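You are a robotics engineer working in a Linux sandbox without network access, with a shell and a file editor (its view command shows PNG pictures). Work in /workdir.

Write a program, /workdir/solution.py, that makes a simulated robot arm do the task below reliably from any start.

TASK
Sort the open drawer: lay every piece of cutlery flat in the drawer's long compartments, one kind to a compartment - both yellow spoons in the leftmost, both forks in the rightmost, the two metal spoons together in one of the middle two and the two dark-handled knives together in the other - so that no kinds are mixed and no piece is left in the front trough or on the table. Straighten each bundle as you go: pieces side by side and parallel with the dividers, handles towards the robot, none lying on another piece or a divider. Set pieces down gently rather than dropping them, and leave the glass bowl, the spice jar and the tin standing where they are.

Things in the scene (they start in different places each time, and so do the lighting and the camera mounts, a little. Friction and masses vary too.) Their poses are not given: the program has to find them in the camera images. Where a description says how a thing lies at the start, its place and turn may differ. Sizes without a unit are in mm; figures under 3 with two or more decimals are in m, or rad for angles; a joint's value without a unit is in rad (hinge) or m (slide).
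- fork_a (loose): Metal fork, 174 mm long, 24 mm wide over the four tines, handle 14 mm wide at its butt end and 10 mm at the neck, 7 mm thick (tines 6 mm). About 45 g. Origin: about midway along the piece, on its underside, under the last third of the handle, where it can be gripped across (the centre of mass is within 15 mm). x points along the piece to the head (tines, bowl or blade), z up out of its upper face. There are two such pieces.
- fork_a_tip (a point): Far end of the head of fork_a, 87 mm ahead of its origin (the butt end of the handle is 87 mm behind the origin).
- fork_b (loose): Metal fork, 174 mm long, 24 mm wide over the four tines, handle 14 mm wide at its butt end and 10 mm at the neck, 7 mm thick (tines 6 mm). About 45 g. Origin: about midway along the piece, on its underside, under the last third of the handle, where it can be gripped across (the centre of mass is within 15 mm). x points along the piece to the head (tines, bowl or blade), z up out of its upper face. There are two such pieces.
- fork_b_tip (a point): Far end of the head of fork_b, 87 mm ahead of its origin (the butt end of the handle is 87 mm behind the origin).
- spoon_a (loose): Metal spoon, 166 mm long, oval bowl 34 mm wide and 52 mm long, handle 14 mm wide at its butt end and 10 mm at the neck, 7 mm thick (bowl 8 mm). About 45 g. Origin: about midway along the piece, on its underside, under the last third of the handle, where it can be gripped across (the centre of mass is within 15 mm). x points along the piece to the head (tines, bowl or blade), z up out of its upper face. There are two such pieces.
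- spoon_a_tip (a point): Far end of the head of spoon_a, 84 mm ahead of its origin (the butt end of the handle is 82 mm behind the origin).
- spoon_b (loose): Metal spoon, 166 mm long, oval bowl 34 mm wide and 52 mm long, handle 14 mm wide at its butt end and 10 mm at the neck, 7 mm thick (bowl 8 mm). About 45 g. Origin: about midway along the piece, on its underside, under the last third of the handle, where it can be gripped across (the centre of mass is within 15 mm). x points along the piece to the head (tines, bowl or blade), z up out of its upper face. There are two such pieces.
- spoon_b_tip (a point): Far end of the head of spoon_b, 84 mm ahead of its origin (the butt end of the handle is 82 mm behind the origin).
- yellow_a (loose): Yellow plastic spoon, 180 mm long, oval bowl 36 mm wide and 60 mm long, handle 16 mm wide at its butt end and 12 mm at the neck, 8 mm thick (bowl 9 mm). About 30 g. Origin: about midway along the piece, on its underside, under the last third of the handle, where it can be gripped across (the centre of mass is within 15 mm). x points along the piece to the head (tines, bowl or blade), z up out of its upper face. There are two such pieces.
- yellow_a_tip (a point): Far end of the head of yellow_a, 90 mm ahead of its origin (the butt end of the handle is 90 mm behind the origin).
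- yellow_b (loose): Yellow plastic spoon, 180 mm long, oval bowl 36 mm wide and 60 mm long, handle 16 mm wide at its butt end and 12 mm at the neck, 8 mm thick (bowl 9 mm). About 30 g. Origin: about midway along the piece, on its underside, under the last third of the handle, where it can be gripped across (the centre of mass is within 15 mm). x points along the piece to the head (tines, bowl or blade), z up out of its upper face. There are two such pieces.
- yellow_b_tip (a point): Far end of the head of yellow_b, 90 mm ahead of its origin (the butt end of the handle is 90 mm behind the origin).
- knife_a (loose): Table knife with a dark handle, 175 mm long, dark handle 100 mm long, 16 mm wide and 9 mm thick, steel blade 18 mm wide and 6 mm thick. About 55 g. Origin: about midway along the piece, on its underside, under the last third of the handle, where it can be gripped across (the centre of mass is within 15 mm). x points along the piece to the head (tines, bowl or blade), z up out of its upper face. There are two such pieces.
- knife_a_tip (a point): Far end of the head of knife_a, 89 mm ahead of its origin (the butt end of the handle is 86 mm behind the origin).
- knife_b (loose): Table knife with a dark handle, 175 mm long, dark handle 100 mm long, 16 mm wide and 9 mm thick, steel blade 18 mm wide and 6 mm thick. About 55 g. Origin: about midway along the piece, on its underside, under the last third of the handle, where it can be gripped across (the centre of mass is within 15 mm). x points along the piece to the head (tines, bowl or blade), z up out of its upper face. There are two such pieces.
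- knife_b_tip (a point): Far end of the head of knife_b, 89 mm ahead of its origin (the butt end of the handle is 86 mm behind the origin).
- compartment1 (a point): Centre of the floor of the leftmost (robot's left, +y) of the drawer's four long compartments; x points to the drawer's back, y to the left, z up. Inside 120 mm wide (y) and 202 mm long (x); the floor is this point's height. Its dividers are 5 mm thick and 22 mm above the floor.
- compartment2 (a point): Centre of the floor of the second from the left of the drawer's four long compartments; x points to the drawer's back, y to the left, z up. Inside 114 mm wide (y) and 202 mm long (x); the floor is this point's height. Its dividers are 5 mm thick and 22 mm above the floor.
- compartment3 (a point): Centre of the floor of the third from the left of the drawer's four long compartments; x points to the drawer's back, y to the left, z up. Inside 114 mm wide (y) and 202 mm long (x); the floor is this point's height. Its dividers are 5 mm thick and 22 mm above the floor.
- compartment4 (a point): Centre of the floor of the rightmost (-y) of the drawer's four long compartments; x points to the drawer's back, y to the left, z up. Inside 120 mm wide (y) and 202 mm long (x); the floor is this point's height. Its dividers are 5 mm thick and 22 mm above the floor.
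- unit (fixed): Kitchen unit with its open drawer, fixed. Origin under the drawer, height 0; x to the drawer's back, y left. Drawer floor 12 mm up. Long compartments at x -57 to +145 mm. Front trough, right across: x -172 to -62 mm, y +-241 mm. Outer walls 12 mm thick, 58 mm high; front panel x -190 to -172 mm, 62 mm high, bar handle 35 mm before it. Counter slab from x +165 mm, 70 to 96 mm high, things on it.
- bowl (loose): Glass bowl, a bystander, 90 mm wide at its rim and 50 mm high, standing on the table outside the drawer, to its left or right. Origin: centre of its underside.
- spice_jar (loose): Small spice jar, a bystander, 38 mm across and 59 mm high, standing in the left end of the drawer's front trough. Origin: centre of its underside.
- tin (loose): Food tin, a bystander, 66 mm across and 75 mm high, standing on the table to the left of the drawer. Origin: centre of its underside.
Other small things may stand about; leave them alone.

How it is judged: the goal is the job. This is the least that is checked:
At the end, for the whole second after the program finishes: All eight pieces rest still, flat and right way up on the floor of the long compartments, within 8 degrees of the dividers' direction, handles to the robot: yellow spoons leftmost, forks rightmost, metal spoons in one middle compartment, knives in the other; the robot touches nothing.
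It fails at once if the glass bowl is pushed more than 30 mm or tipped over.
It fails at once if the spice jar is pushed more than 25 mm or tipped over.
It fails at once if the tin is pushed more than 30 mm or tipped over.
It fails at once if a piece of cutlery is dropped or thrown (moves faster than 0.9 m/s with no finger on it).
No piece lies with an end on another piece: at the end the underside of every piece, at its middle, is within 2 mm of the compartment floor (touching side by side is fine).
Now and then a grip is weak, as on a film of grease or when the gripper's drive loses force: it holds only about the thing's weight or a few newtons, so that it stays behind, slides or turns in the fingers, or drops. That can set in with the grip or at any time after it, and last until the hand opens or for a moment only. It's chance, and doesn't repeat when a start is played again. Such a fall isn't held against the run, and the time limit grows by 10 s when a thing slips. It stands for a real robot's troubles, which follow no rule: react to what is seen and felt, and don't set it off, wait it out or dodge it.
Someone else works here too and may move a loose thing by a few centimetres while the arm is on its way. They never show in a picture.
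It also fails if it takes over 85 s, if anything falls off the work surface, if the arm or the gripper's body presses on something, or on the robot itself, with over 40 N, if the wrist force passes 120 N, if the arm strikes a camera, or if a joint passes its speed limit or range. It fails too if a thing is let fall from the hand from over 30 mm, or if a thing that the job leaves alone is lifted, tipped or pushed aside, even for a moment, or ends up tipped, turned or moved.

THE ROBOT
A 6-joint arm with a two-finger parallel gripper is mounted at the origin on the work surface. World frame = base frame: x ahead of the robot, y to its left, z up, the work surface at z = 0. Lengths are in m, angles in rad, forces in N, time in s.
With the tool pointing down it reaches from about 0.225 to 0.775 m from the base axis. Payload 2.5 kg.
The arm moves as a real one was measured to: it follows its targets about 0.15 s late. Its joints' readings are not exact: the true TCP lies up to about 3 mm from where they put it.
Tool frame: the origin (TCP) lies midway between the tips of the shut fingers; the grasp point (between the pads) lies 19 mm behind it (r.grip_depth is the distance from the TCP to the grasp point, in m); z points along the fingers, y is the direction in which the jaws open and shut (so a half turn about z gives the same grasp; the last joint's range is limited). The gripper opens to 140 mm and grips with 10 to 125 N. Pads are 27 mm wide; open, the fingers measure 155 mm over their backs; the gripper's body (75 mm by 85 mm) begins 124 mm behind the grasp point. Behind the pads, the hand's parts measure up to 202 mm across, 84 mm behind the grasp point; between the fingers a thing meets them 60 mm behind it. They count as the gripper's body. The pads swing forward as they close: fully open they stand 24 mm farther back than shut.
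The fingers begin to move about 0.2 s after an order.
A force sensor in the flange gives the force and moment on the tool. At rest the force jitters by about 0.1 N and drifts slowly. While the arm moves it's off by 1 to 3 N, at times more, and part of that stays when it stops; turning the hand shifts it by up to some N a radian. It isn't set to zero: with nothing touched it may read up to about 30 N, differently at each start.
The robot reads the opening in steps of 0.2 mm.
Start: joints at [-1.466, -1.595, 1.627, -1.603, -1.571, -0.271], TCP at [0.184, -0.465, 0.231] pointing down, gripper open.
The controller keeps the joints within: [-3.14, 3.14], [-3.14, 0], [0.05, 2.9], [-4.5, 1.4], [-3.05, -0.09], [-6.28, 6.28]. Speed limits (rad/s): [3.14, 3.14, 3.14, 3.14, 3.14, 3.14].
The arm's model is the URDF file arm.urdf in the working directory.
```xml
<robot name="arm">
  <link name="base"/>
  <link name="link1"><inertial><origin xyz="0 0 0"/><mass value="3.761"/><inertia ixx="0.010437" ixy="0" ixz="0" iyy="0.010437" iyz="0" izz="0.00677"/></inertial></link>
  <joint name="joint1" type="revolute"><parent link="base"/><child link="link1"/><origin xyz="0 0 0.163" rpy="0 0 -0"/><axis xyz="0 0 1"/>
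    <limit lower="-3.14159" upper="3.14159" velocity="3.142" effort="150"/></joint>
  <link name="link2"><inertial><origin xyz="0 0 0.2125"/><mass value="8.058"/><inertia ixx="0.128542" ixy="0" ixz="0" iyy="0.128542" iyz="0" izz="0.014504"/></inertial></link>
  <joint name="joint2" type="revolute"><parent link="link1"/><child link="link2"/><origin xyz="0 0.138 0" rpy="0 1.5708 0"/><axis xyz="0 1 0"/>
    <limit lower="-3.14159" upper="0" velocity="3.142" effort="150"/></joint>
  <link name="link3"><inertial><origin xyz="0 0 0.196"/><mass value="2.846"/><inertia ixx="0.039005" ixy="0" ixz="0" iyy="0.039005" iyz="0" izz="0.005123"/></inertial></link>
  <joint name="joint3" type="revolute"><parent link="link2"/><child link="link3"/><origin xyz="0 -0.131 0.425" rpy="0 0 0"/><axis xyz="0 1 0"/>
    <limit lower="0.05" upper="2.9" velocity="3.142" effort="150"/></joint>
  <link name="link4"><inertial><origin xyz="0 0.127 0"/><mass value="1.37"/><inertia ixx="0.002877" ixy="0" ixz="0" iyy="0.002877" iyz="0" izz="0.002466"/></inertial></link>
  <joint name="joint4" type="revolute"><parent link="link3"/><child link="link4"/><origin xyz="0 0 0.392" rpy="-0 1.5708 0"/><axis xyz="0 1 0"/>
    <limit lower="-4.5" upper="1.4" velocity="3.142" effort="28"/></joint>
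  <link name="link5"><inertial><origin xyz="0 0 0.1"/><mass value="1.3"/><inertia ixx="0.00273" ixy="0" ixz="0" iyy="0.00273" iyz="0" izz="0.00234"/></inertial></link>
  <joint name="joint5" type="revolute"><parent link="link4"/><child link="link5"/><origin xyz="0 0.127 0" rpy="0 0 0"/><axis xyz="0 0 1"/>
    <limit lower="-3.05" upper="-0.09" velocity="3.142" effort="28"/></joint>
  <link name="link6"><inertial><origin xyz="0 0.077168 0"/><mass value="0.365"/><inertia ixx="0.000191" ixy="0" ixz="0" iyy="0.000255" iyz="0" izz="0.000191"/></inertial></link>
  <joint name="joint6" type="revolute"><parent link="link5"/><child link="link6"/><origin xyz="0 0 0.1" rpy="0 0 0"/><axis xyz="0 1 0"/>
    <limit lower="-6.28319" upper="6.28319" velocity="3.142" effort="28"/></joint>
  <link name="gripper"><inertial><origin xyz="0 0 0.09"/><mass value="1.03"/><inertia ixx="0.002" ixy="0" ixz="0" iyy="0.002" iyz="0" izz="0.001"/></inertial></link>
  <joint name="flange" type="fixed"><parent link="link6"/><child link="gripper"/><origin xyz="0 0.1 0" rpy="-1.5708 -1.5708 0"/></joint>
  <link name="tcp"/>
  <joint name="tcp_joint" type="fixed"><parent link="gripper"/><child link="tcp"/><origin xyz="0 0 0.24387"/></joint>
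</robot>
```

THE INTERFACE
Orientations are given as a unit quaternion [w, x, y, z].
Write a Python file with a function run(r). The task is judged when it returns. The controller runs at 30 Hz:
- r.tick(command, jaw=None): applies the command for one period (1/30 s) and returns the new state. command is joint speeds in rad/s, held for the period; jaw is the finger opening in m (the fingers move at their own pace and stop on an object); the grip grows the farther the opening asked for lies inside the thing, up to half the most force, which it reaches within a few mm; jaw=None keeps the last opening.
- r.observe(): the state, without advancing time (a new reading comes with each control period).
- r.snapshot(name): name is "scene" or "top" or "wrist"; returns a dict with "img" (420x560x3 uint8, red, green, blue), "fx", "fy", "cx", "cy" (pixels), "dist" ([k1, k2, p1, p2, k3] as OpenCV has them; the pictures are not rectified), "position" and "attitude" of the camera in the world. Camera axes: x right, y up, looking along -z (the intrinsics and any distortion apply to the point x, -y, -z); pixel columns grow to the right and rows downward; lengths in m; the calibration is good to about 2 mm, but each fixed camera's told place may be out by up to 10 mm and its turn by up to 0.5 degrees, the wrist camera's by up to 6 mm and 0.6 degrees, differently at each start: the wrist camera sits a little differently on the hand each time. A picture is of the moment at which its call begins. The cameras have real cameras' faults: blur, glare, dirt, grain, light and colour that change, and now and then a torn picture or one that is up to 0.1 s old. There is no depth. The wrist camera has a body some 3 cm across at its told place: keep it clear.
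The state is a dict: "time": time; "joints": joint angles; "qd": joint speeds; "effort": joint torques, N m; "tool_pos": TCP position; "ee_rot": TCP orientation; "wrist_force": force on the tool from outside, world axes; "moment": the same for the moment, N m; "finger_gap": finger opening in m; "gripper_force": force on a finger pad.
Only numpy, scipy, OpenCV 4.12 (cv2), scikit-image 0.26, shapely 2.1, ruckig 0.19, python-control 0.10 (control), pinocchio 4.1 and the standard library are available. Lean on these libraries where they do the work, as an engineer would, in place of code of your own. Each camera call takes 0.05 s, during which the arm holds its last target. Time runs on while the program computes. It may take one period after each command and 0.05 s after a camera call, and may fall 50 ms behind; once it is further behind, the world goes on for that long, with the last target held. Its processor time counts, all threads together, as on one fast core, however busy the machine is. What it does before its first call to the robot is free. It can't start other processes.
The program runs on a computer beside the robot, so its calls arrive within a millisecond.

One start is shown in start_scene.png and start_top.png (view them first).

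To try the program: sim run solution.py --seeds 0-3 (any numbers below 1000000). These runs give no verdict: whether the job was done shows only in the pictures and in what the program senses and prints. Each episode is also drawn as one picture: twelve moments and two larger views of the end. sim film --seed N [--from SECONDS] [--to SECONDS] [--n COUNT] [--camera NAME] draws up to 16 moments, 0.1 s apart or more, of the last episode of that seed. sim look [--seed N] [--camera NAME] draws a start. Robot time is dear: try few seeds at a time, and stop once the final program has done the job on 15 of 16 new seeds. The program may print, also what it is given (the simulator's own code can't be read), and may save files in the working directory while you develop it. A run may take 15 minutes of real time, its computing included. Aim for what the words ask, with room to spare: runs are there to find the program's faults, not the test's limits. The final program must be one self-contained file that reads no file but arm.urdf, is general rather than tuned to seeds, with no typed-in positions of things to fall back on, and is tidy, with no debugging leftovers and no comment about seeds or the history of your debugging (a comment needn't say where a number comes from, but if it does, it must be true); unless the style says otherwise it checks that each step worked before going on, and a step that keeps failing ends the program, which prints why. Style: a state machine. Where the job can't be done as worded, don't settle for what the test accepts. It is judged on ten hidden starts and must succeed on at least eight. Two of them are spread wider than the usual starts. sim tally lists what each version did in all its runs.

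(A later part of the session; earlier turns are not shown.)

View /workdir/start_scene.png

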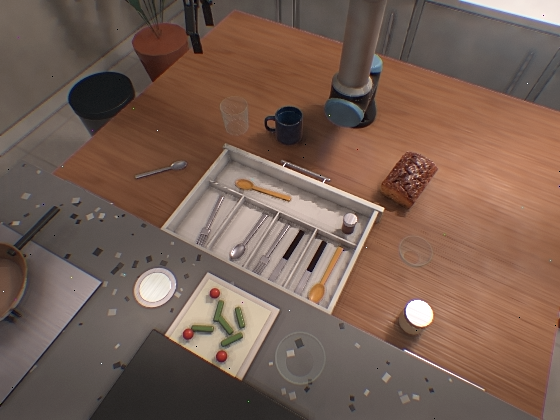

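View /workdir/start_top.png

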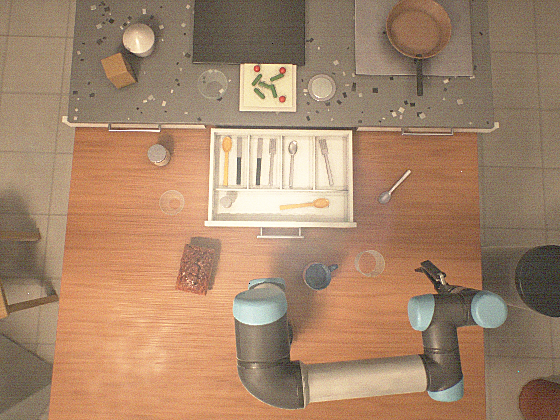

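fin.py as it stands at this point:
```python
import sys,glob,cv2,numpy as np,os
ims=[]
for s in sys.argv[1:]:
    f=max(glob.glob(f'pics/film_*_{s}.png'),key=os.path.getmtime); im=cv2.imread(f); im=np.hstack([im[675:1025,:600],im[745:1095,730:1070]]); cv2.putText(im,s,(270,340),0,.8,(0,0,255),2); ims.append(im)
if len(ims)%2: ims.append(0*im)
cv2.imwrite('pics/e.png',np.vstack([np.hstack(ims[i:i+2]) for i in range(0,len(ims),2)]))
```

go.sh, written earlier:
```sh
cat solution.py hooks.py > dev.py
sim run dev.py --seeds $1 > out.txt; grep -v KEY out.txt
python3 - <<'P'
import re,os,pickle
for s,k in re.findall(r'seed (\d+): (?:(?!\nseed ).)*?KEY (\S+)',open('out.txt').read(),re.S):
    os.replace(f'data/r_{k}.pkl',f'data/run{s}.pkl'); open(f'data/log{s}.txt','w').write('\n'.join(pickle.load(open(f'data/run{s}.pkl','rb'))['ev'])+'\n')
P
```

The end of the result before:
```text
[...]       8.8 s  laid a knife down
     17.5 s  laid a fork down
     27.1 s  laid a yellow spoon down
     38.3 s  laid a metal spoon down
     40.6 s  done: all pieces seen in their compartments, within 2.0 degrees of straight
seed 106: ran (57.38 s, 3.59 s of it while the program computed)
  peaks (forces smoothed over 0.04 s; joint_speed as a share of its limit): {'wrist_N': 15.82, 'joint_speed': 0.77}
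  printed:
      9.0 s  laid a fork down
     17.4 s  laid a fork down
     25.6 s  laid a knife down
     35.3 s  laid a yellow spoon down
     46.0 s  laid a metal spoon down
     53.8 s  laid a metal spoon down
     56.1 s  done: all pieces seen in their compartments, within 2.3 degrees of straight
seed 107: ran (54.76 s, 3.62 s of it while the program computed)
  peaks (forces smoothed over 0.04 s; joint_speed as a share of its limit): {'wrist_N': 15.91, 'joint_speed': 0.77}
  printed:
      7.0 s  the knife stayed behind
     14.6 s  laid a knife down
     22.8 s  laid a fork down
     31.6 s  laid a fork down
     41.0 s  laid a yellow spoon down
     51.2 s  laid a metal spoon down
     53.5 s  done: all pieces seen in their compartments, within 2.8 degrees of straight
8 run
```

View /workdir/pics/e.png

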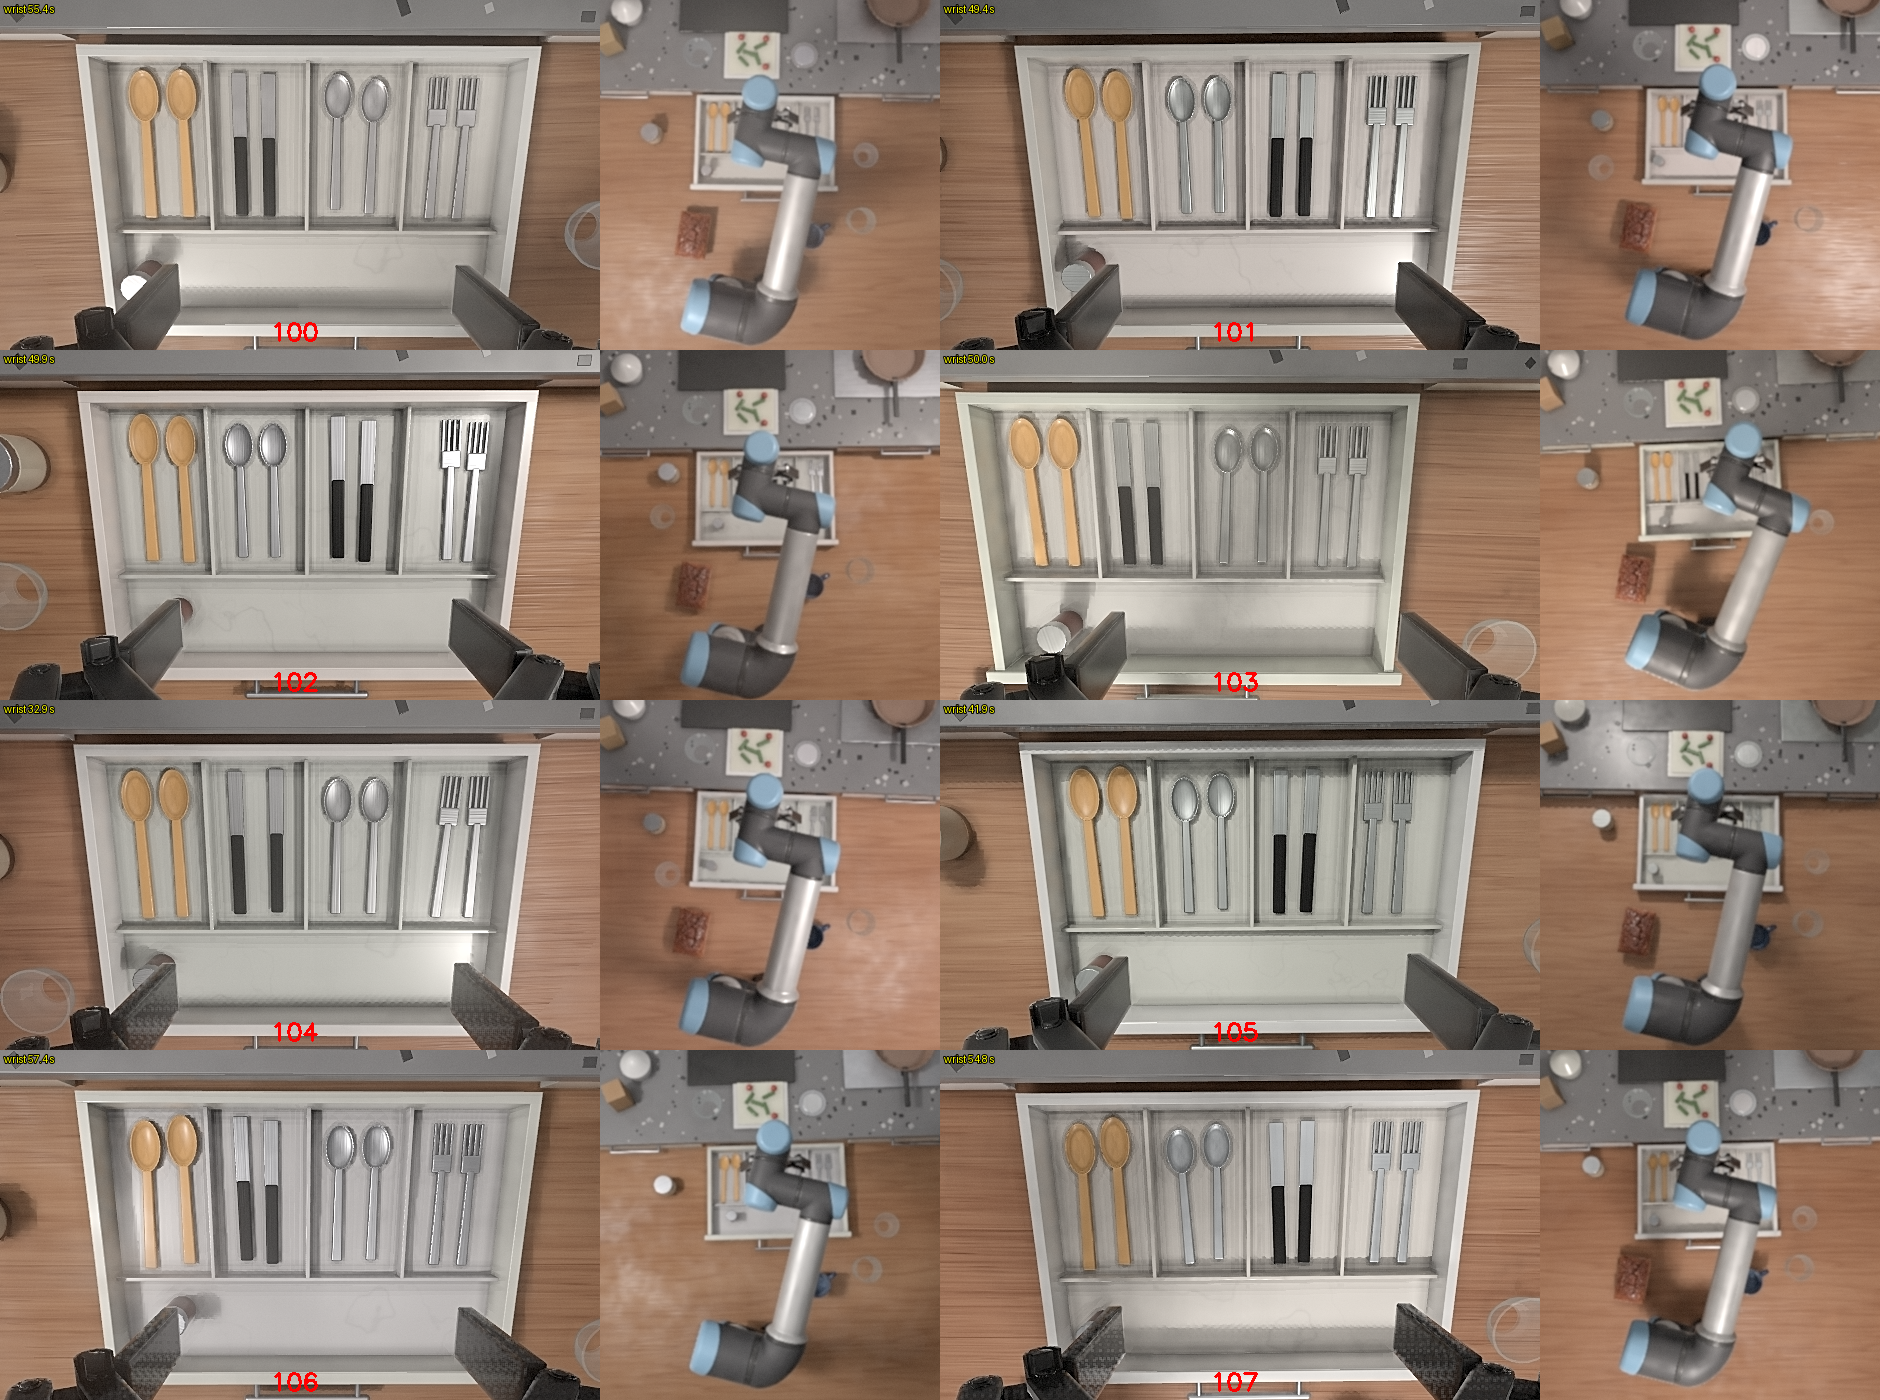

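```bash
cd /workdir; sim run solution.py --seeds 108-115 | grep -v drawn; python3 fin.py $(seq 108 115)
```

View /workdir/pics/e.png

```bash
cd /workdir; wc -l solution.py; grep -n -i -e '# [a-z]' -e CFG -e seed -e pickle -e 'open(' -e imwrite solution.py; python3 - <<'E'
import re,collections
s=open('solution.py').read(); c=collections.Counter(re.findall(r'\w+',s))
print([n for n in re.findall(r'(?:def|class|import) (\w+)',s)+re.findall(r'\b[A-Z_]{3,}\b',s) if c[n]==1])
E
sim tally solution.py
```

```text
seed 108: ran (55.89 s, 3.59 s of it while the program computed)
  peaks (forces smoothed over 0.04 s; joint_speed as a share of its limit): {'wrist_N': 15.95, 'joint_speed': 0.77}; upsets: ['spoon_b was moved 27 mm at 44.9 s']
  printed:
      9.0 s  laid a knife down
     17.2 s  laid a fork down
     23.3 s  the fork stayed behind
     31.5 s  laid a fork down
     41.2 s  laid a yellow spoon down
     52.3 s  laid a metal spoon down
     54.6 s  done: all pieces seen in their compartments, within 1.4 degrees of straight
seed 109: ran (41.56 s, 2.64 s of it while the program computed)
  peaks (forces smoothed over 0.04 s; joint_speed as a share of its limit): {'wrist_N': 16.23, 'joint_speed': 0.77}
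  printed:
      9.6 s  laid a fork down
     17.8 s  laid a knife down
     27.0 s  laid a yellow spoon down
     38.0 s  laid a metal spoon down
     40.3 s  done: all pieces seen in their compartments, within 2.1 degrees of straight
seed 110: ran (48.35 s, 3.08 s of it while the program computed)
  peaks (forces smoothed over 0.04 s; joint_speed as a share of its limit): {'wrist_N': 14.8, 'joint_speed': 0.77}
  printed:
      9.0 s  laid a knife down
     17.7 s  laid a fork down
     27.1 s  laid a yellow spoon down
     36.9 s  laid a metal spoon down
     44.7 s  laid a fork down
     47.0 s  done: all pieces seen in their compartments, within 1.3 degrees of straight
seed 111: ran (49.78 s, 3.11 s of it while the program computed)
  peaks (forces smoothed over 0.04 s; joint_speed as a share of its limit): {'wrist_N': 14.89, 'joint_speed': 0.62}
  printed:
      9.1 s  laid a fork down
     17.5 s  laid a fork down
     25.7 s  laid a knife down
     35.0 s  laid a yellow spoon down
     46.1 s  laid a metal spoon down
     48.5 s  done: all pieces seen in their compartments, within 3.2 degrees of straight
seed 112: ran (41.16 s, 2.67 s of it while the program computed)
  peaks (forces smoothed over 0.04 s; joint_speed as a share of its limit): {'wrist_N': 16.8, 'joint_speed': 0.77}
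  printed:
      9.1 s  laid a fork down
     17.8 s  laid a fork down
     27.4 s  laid a yellow spoon down
     37.5 s  laid a metal spoon down
     39.9 s  done: all pieces seen in their compartments, within 2.2 degrees of straight
seed 113: stopped at 85.00 s: out of time (85.0 s, 7.2 s of it while the program computed)
  peaks (forces smoothed over 0.04 s; joint_speed as a share of its limit): {'wrist_N': 35.98, 'joint_speed': 0.77}
  printed:
     11.1 s  laid a knife down
     19.1 s  laid a fork down
     28.4 s  laid a yellow spoon down
     33.6 s  the fingers didn't shut on the knife's handle
     37.1 s  no room for the fingers beside the knife
     46.6 s  laid a knife down
     53.8 s  laid a knife down
     64.5 s  laid a metal spoon down
     70.6 s  can't find a fork
     78.5 s  can't find a fork
seed 114: ran (41.78 s, 2.67 s of it while the program computed)
  peaks (forces smoothed over 0.04 s; joint_speed as a share of its limit): {'wrist_N': 16.43, 'joint_speed': 0.77}
  printed:
      9.3 s  laid a knife down
     17.9 s  laid a fork down
     27.3 s  laid a yellow spoon down
     38.2 s  laid a metal spoon down
     40.5 s  done: all pieces seen in their compartments, within 2.6 degrees of straight
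seed 115: ran (41.5 s, 2.58 s of it while the program computed)
  peaks (forces smoothed over 0.04 s; joint_speed as a share of its limit): {'wrist_N': 15.88, 'joint_speed': 0.77}
  printed:
      9.3 s  laid a knife down
     17.6 s  laid a fork down
     27.0 s  laid a yellow spoon down
     37.9 s  laid a metal spoon down
     40.2 s  done: all pieces seen in their compartments, within 3.4 degrees of straight
8 run
```

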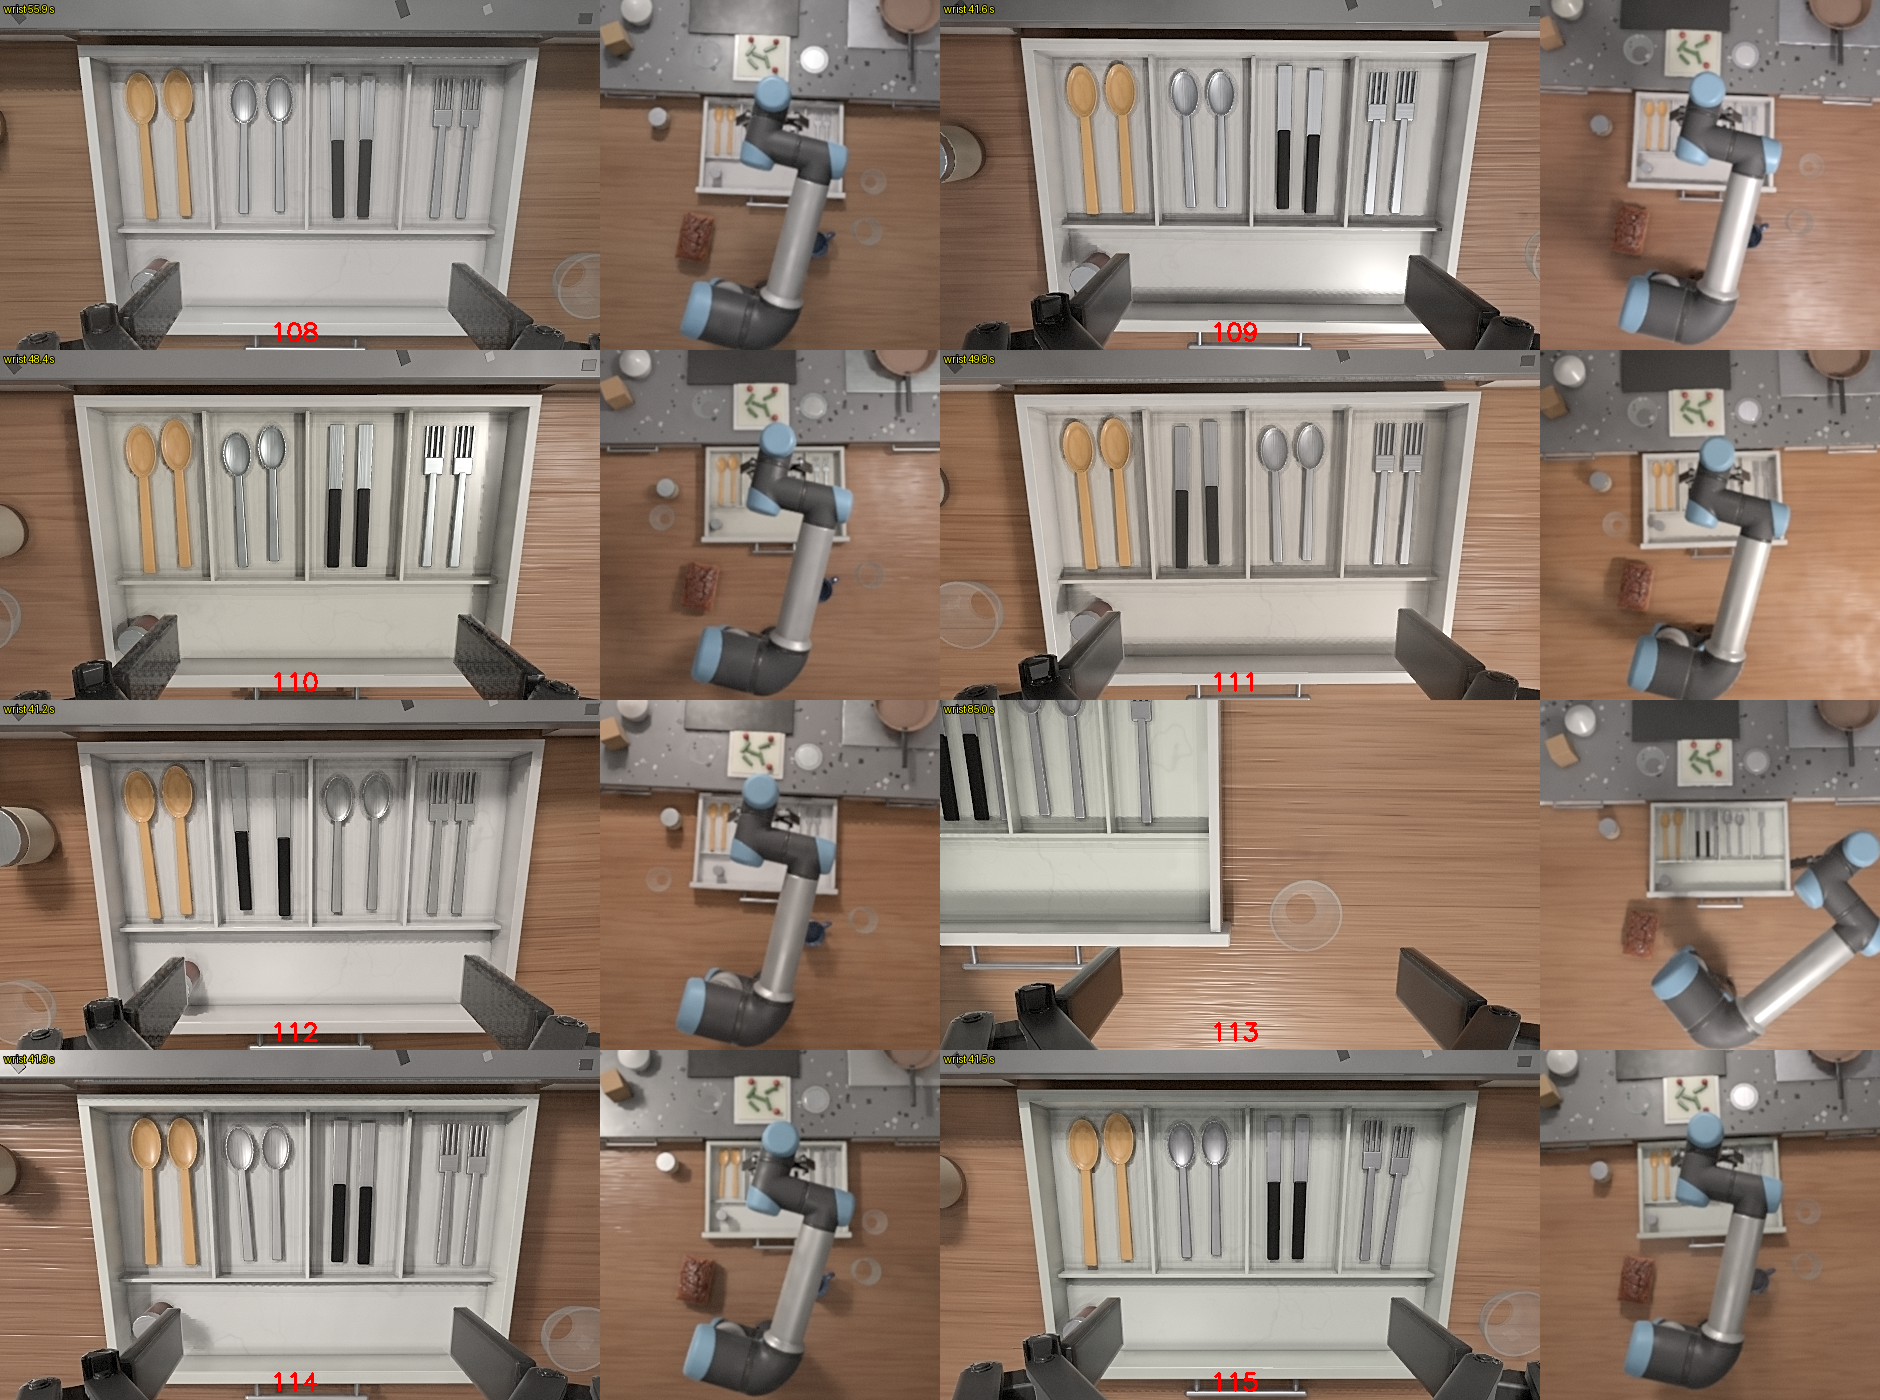

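```text
1074 solution.py
104:        # Steel is bluer than drawer and table, the plastic less blue: `tint` is the sign of that
105:        # step along each segment's normal, or 0 where none can be relied on.
234:        # Rows grow downward, so normals in a picture point the other way than in a plan.
734:        self.floor_error = 1.5 * MM  # how much too high the joints put the floor; updated at each touch
744:    # Helpers
846:    # States
1041:            # One end may have touched first; a little more pressure levels the piece in the fingers.
['numpy', 'pinocchio', 'INTER_LINEAR', 'INTER_AREA']
version 1, probe0.py: 1 runs, on seeds 1; peak wrist force 1 N, highest fall 0 mm, largest shift of a thing to be left alone 0 mm
version 2, probe1.py: 6 runs, on seeds 2,5,8-9,11-12; peak wrist force 2 N, highest fall 0 mm, largest shift of a thing to be left alone 0 mm
version 3, dev.py: 1 runs, on seeds 1; peak wrist force 61 N, highest fall 20 mm, largest shift of a thing to be left alone 0 mm
version 4, dev.py: 14 runs, on seeds 20-33; peak wrist force 3 N, highest fall 0 mm, largest shift of a thing to be left alone 0 mm
version 5, dev.py: 4 runs, on seeds 1,24,28,31; peak wrist force 19 N, highest fall 8 mm, largest shift of a thing to be left alone 0 mm
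version 6, dev.py: 4 runs, on seeds 20-23; peak wrist force 58 N, highest fall 67 mm, largest shift of a thing to be left alone 0 mm
version 7, dev.py: 4 runs, on seeds 25-27,29; peak wrist force 120 N, highest fall 59 mm, largest shift of a thing to be left alone 0 mm
version 8, dev.py: 3 runs, on seeds 28-30; peak wrist force 33 N, highest fall 22 mm, largest shift of a thing to be left alone 0 mm
version 9, dev.py: 2 runs, on seeds 28,33; peak wrist force 16 N, highest fall 28 mm, largest shift of a thing to be left alone 0 mm
version 10, solution.py as it stands: 16 runs, on seeds 100-115; peak wrist force 36 N, highest fall 2 mm, largest shift of a thing to be left alone 0 mm
```

```bash
cd /workdir; f=$(sim film --seed 113 --from 2.5 --to 14 --n 4 --camera wrist | grep -o '/workdir[^ ]*png'); cp $f pics/m.png; grep -oE '^\s*(def|class) \w+' solution.py | sort | uniq -d; mkdir -p dev; mv an*.py probe*.py part1.py hooks*.py drop.py dev.py ev.py lib.py show.py tk.py ends.py fin.py go.sh out.txt data dev/; ls
```

View /workdir/pics/m.png

```text
    def __init__
    def merit
arm.urdf
dev
pics
solution.py
start_scene.png
start_top.png
```

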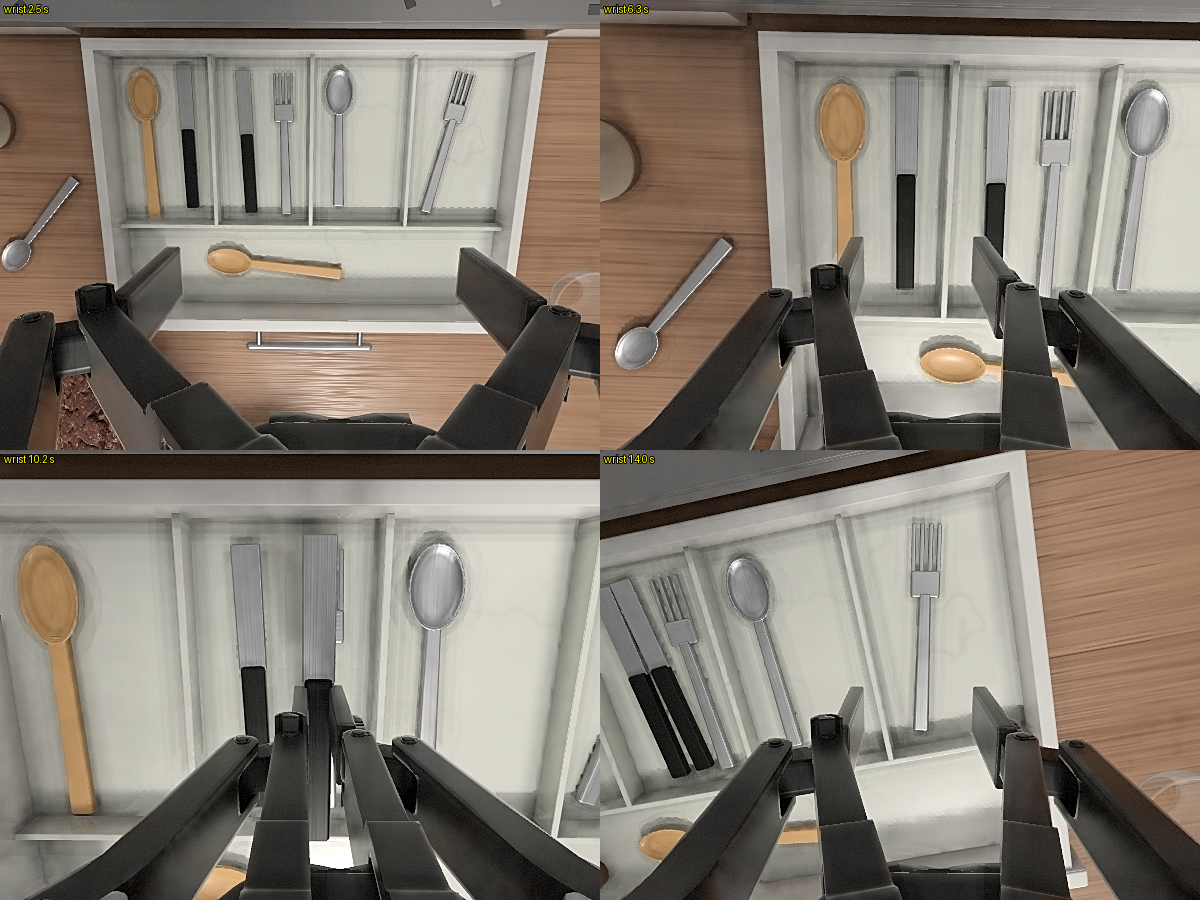

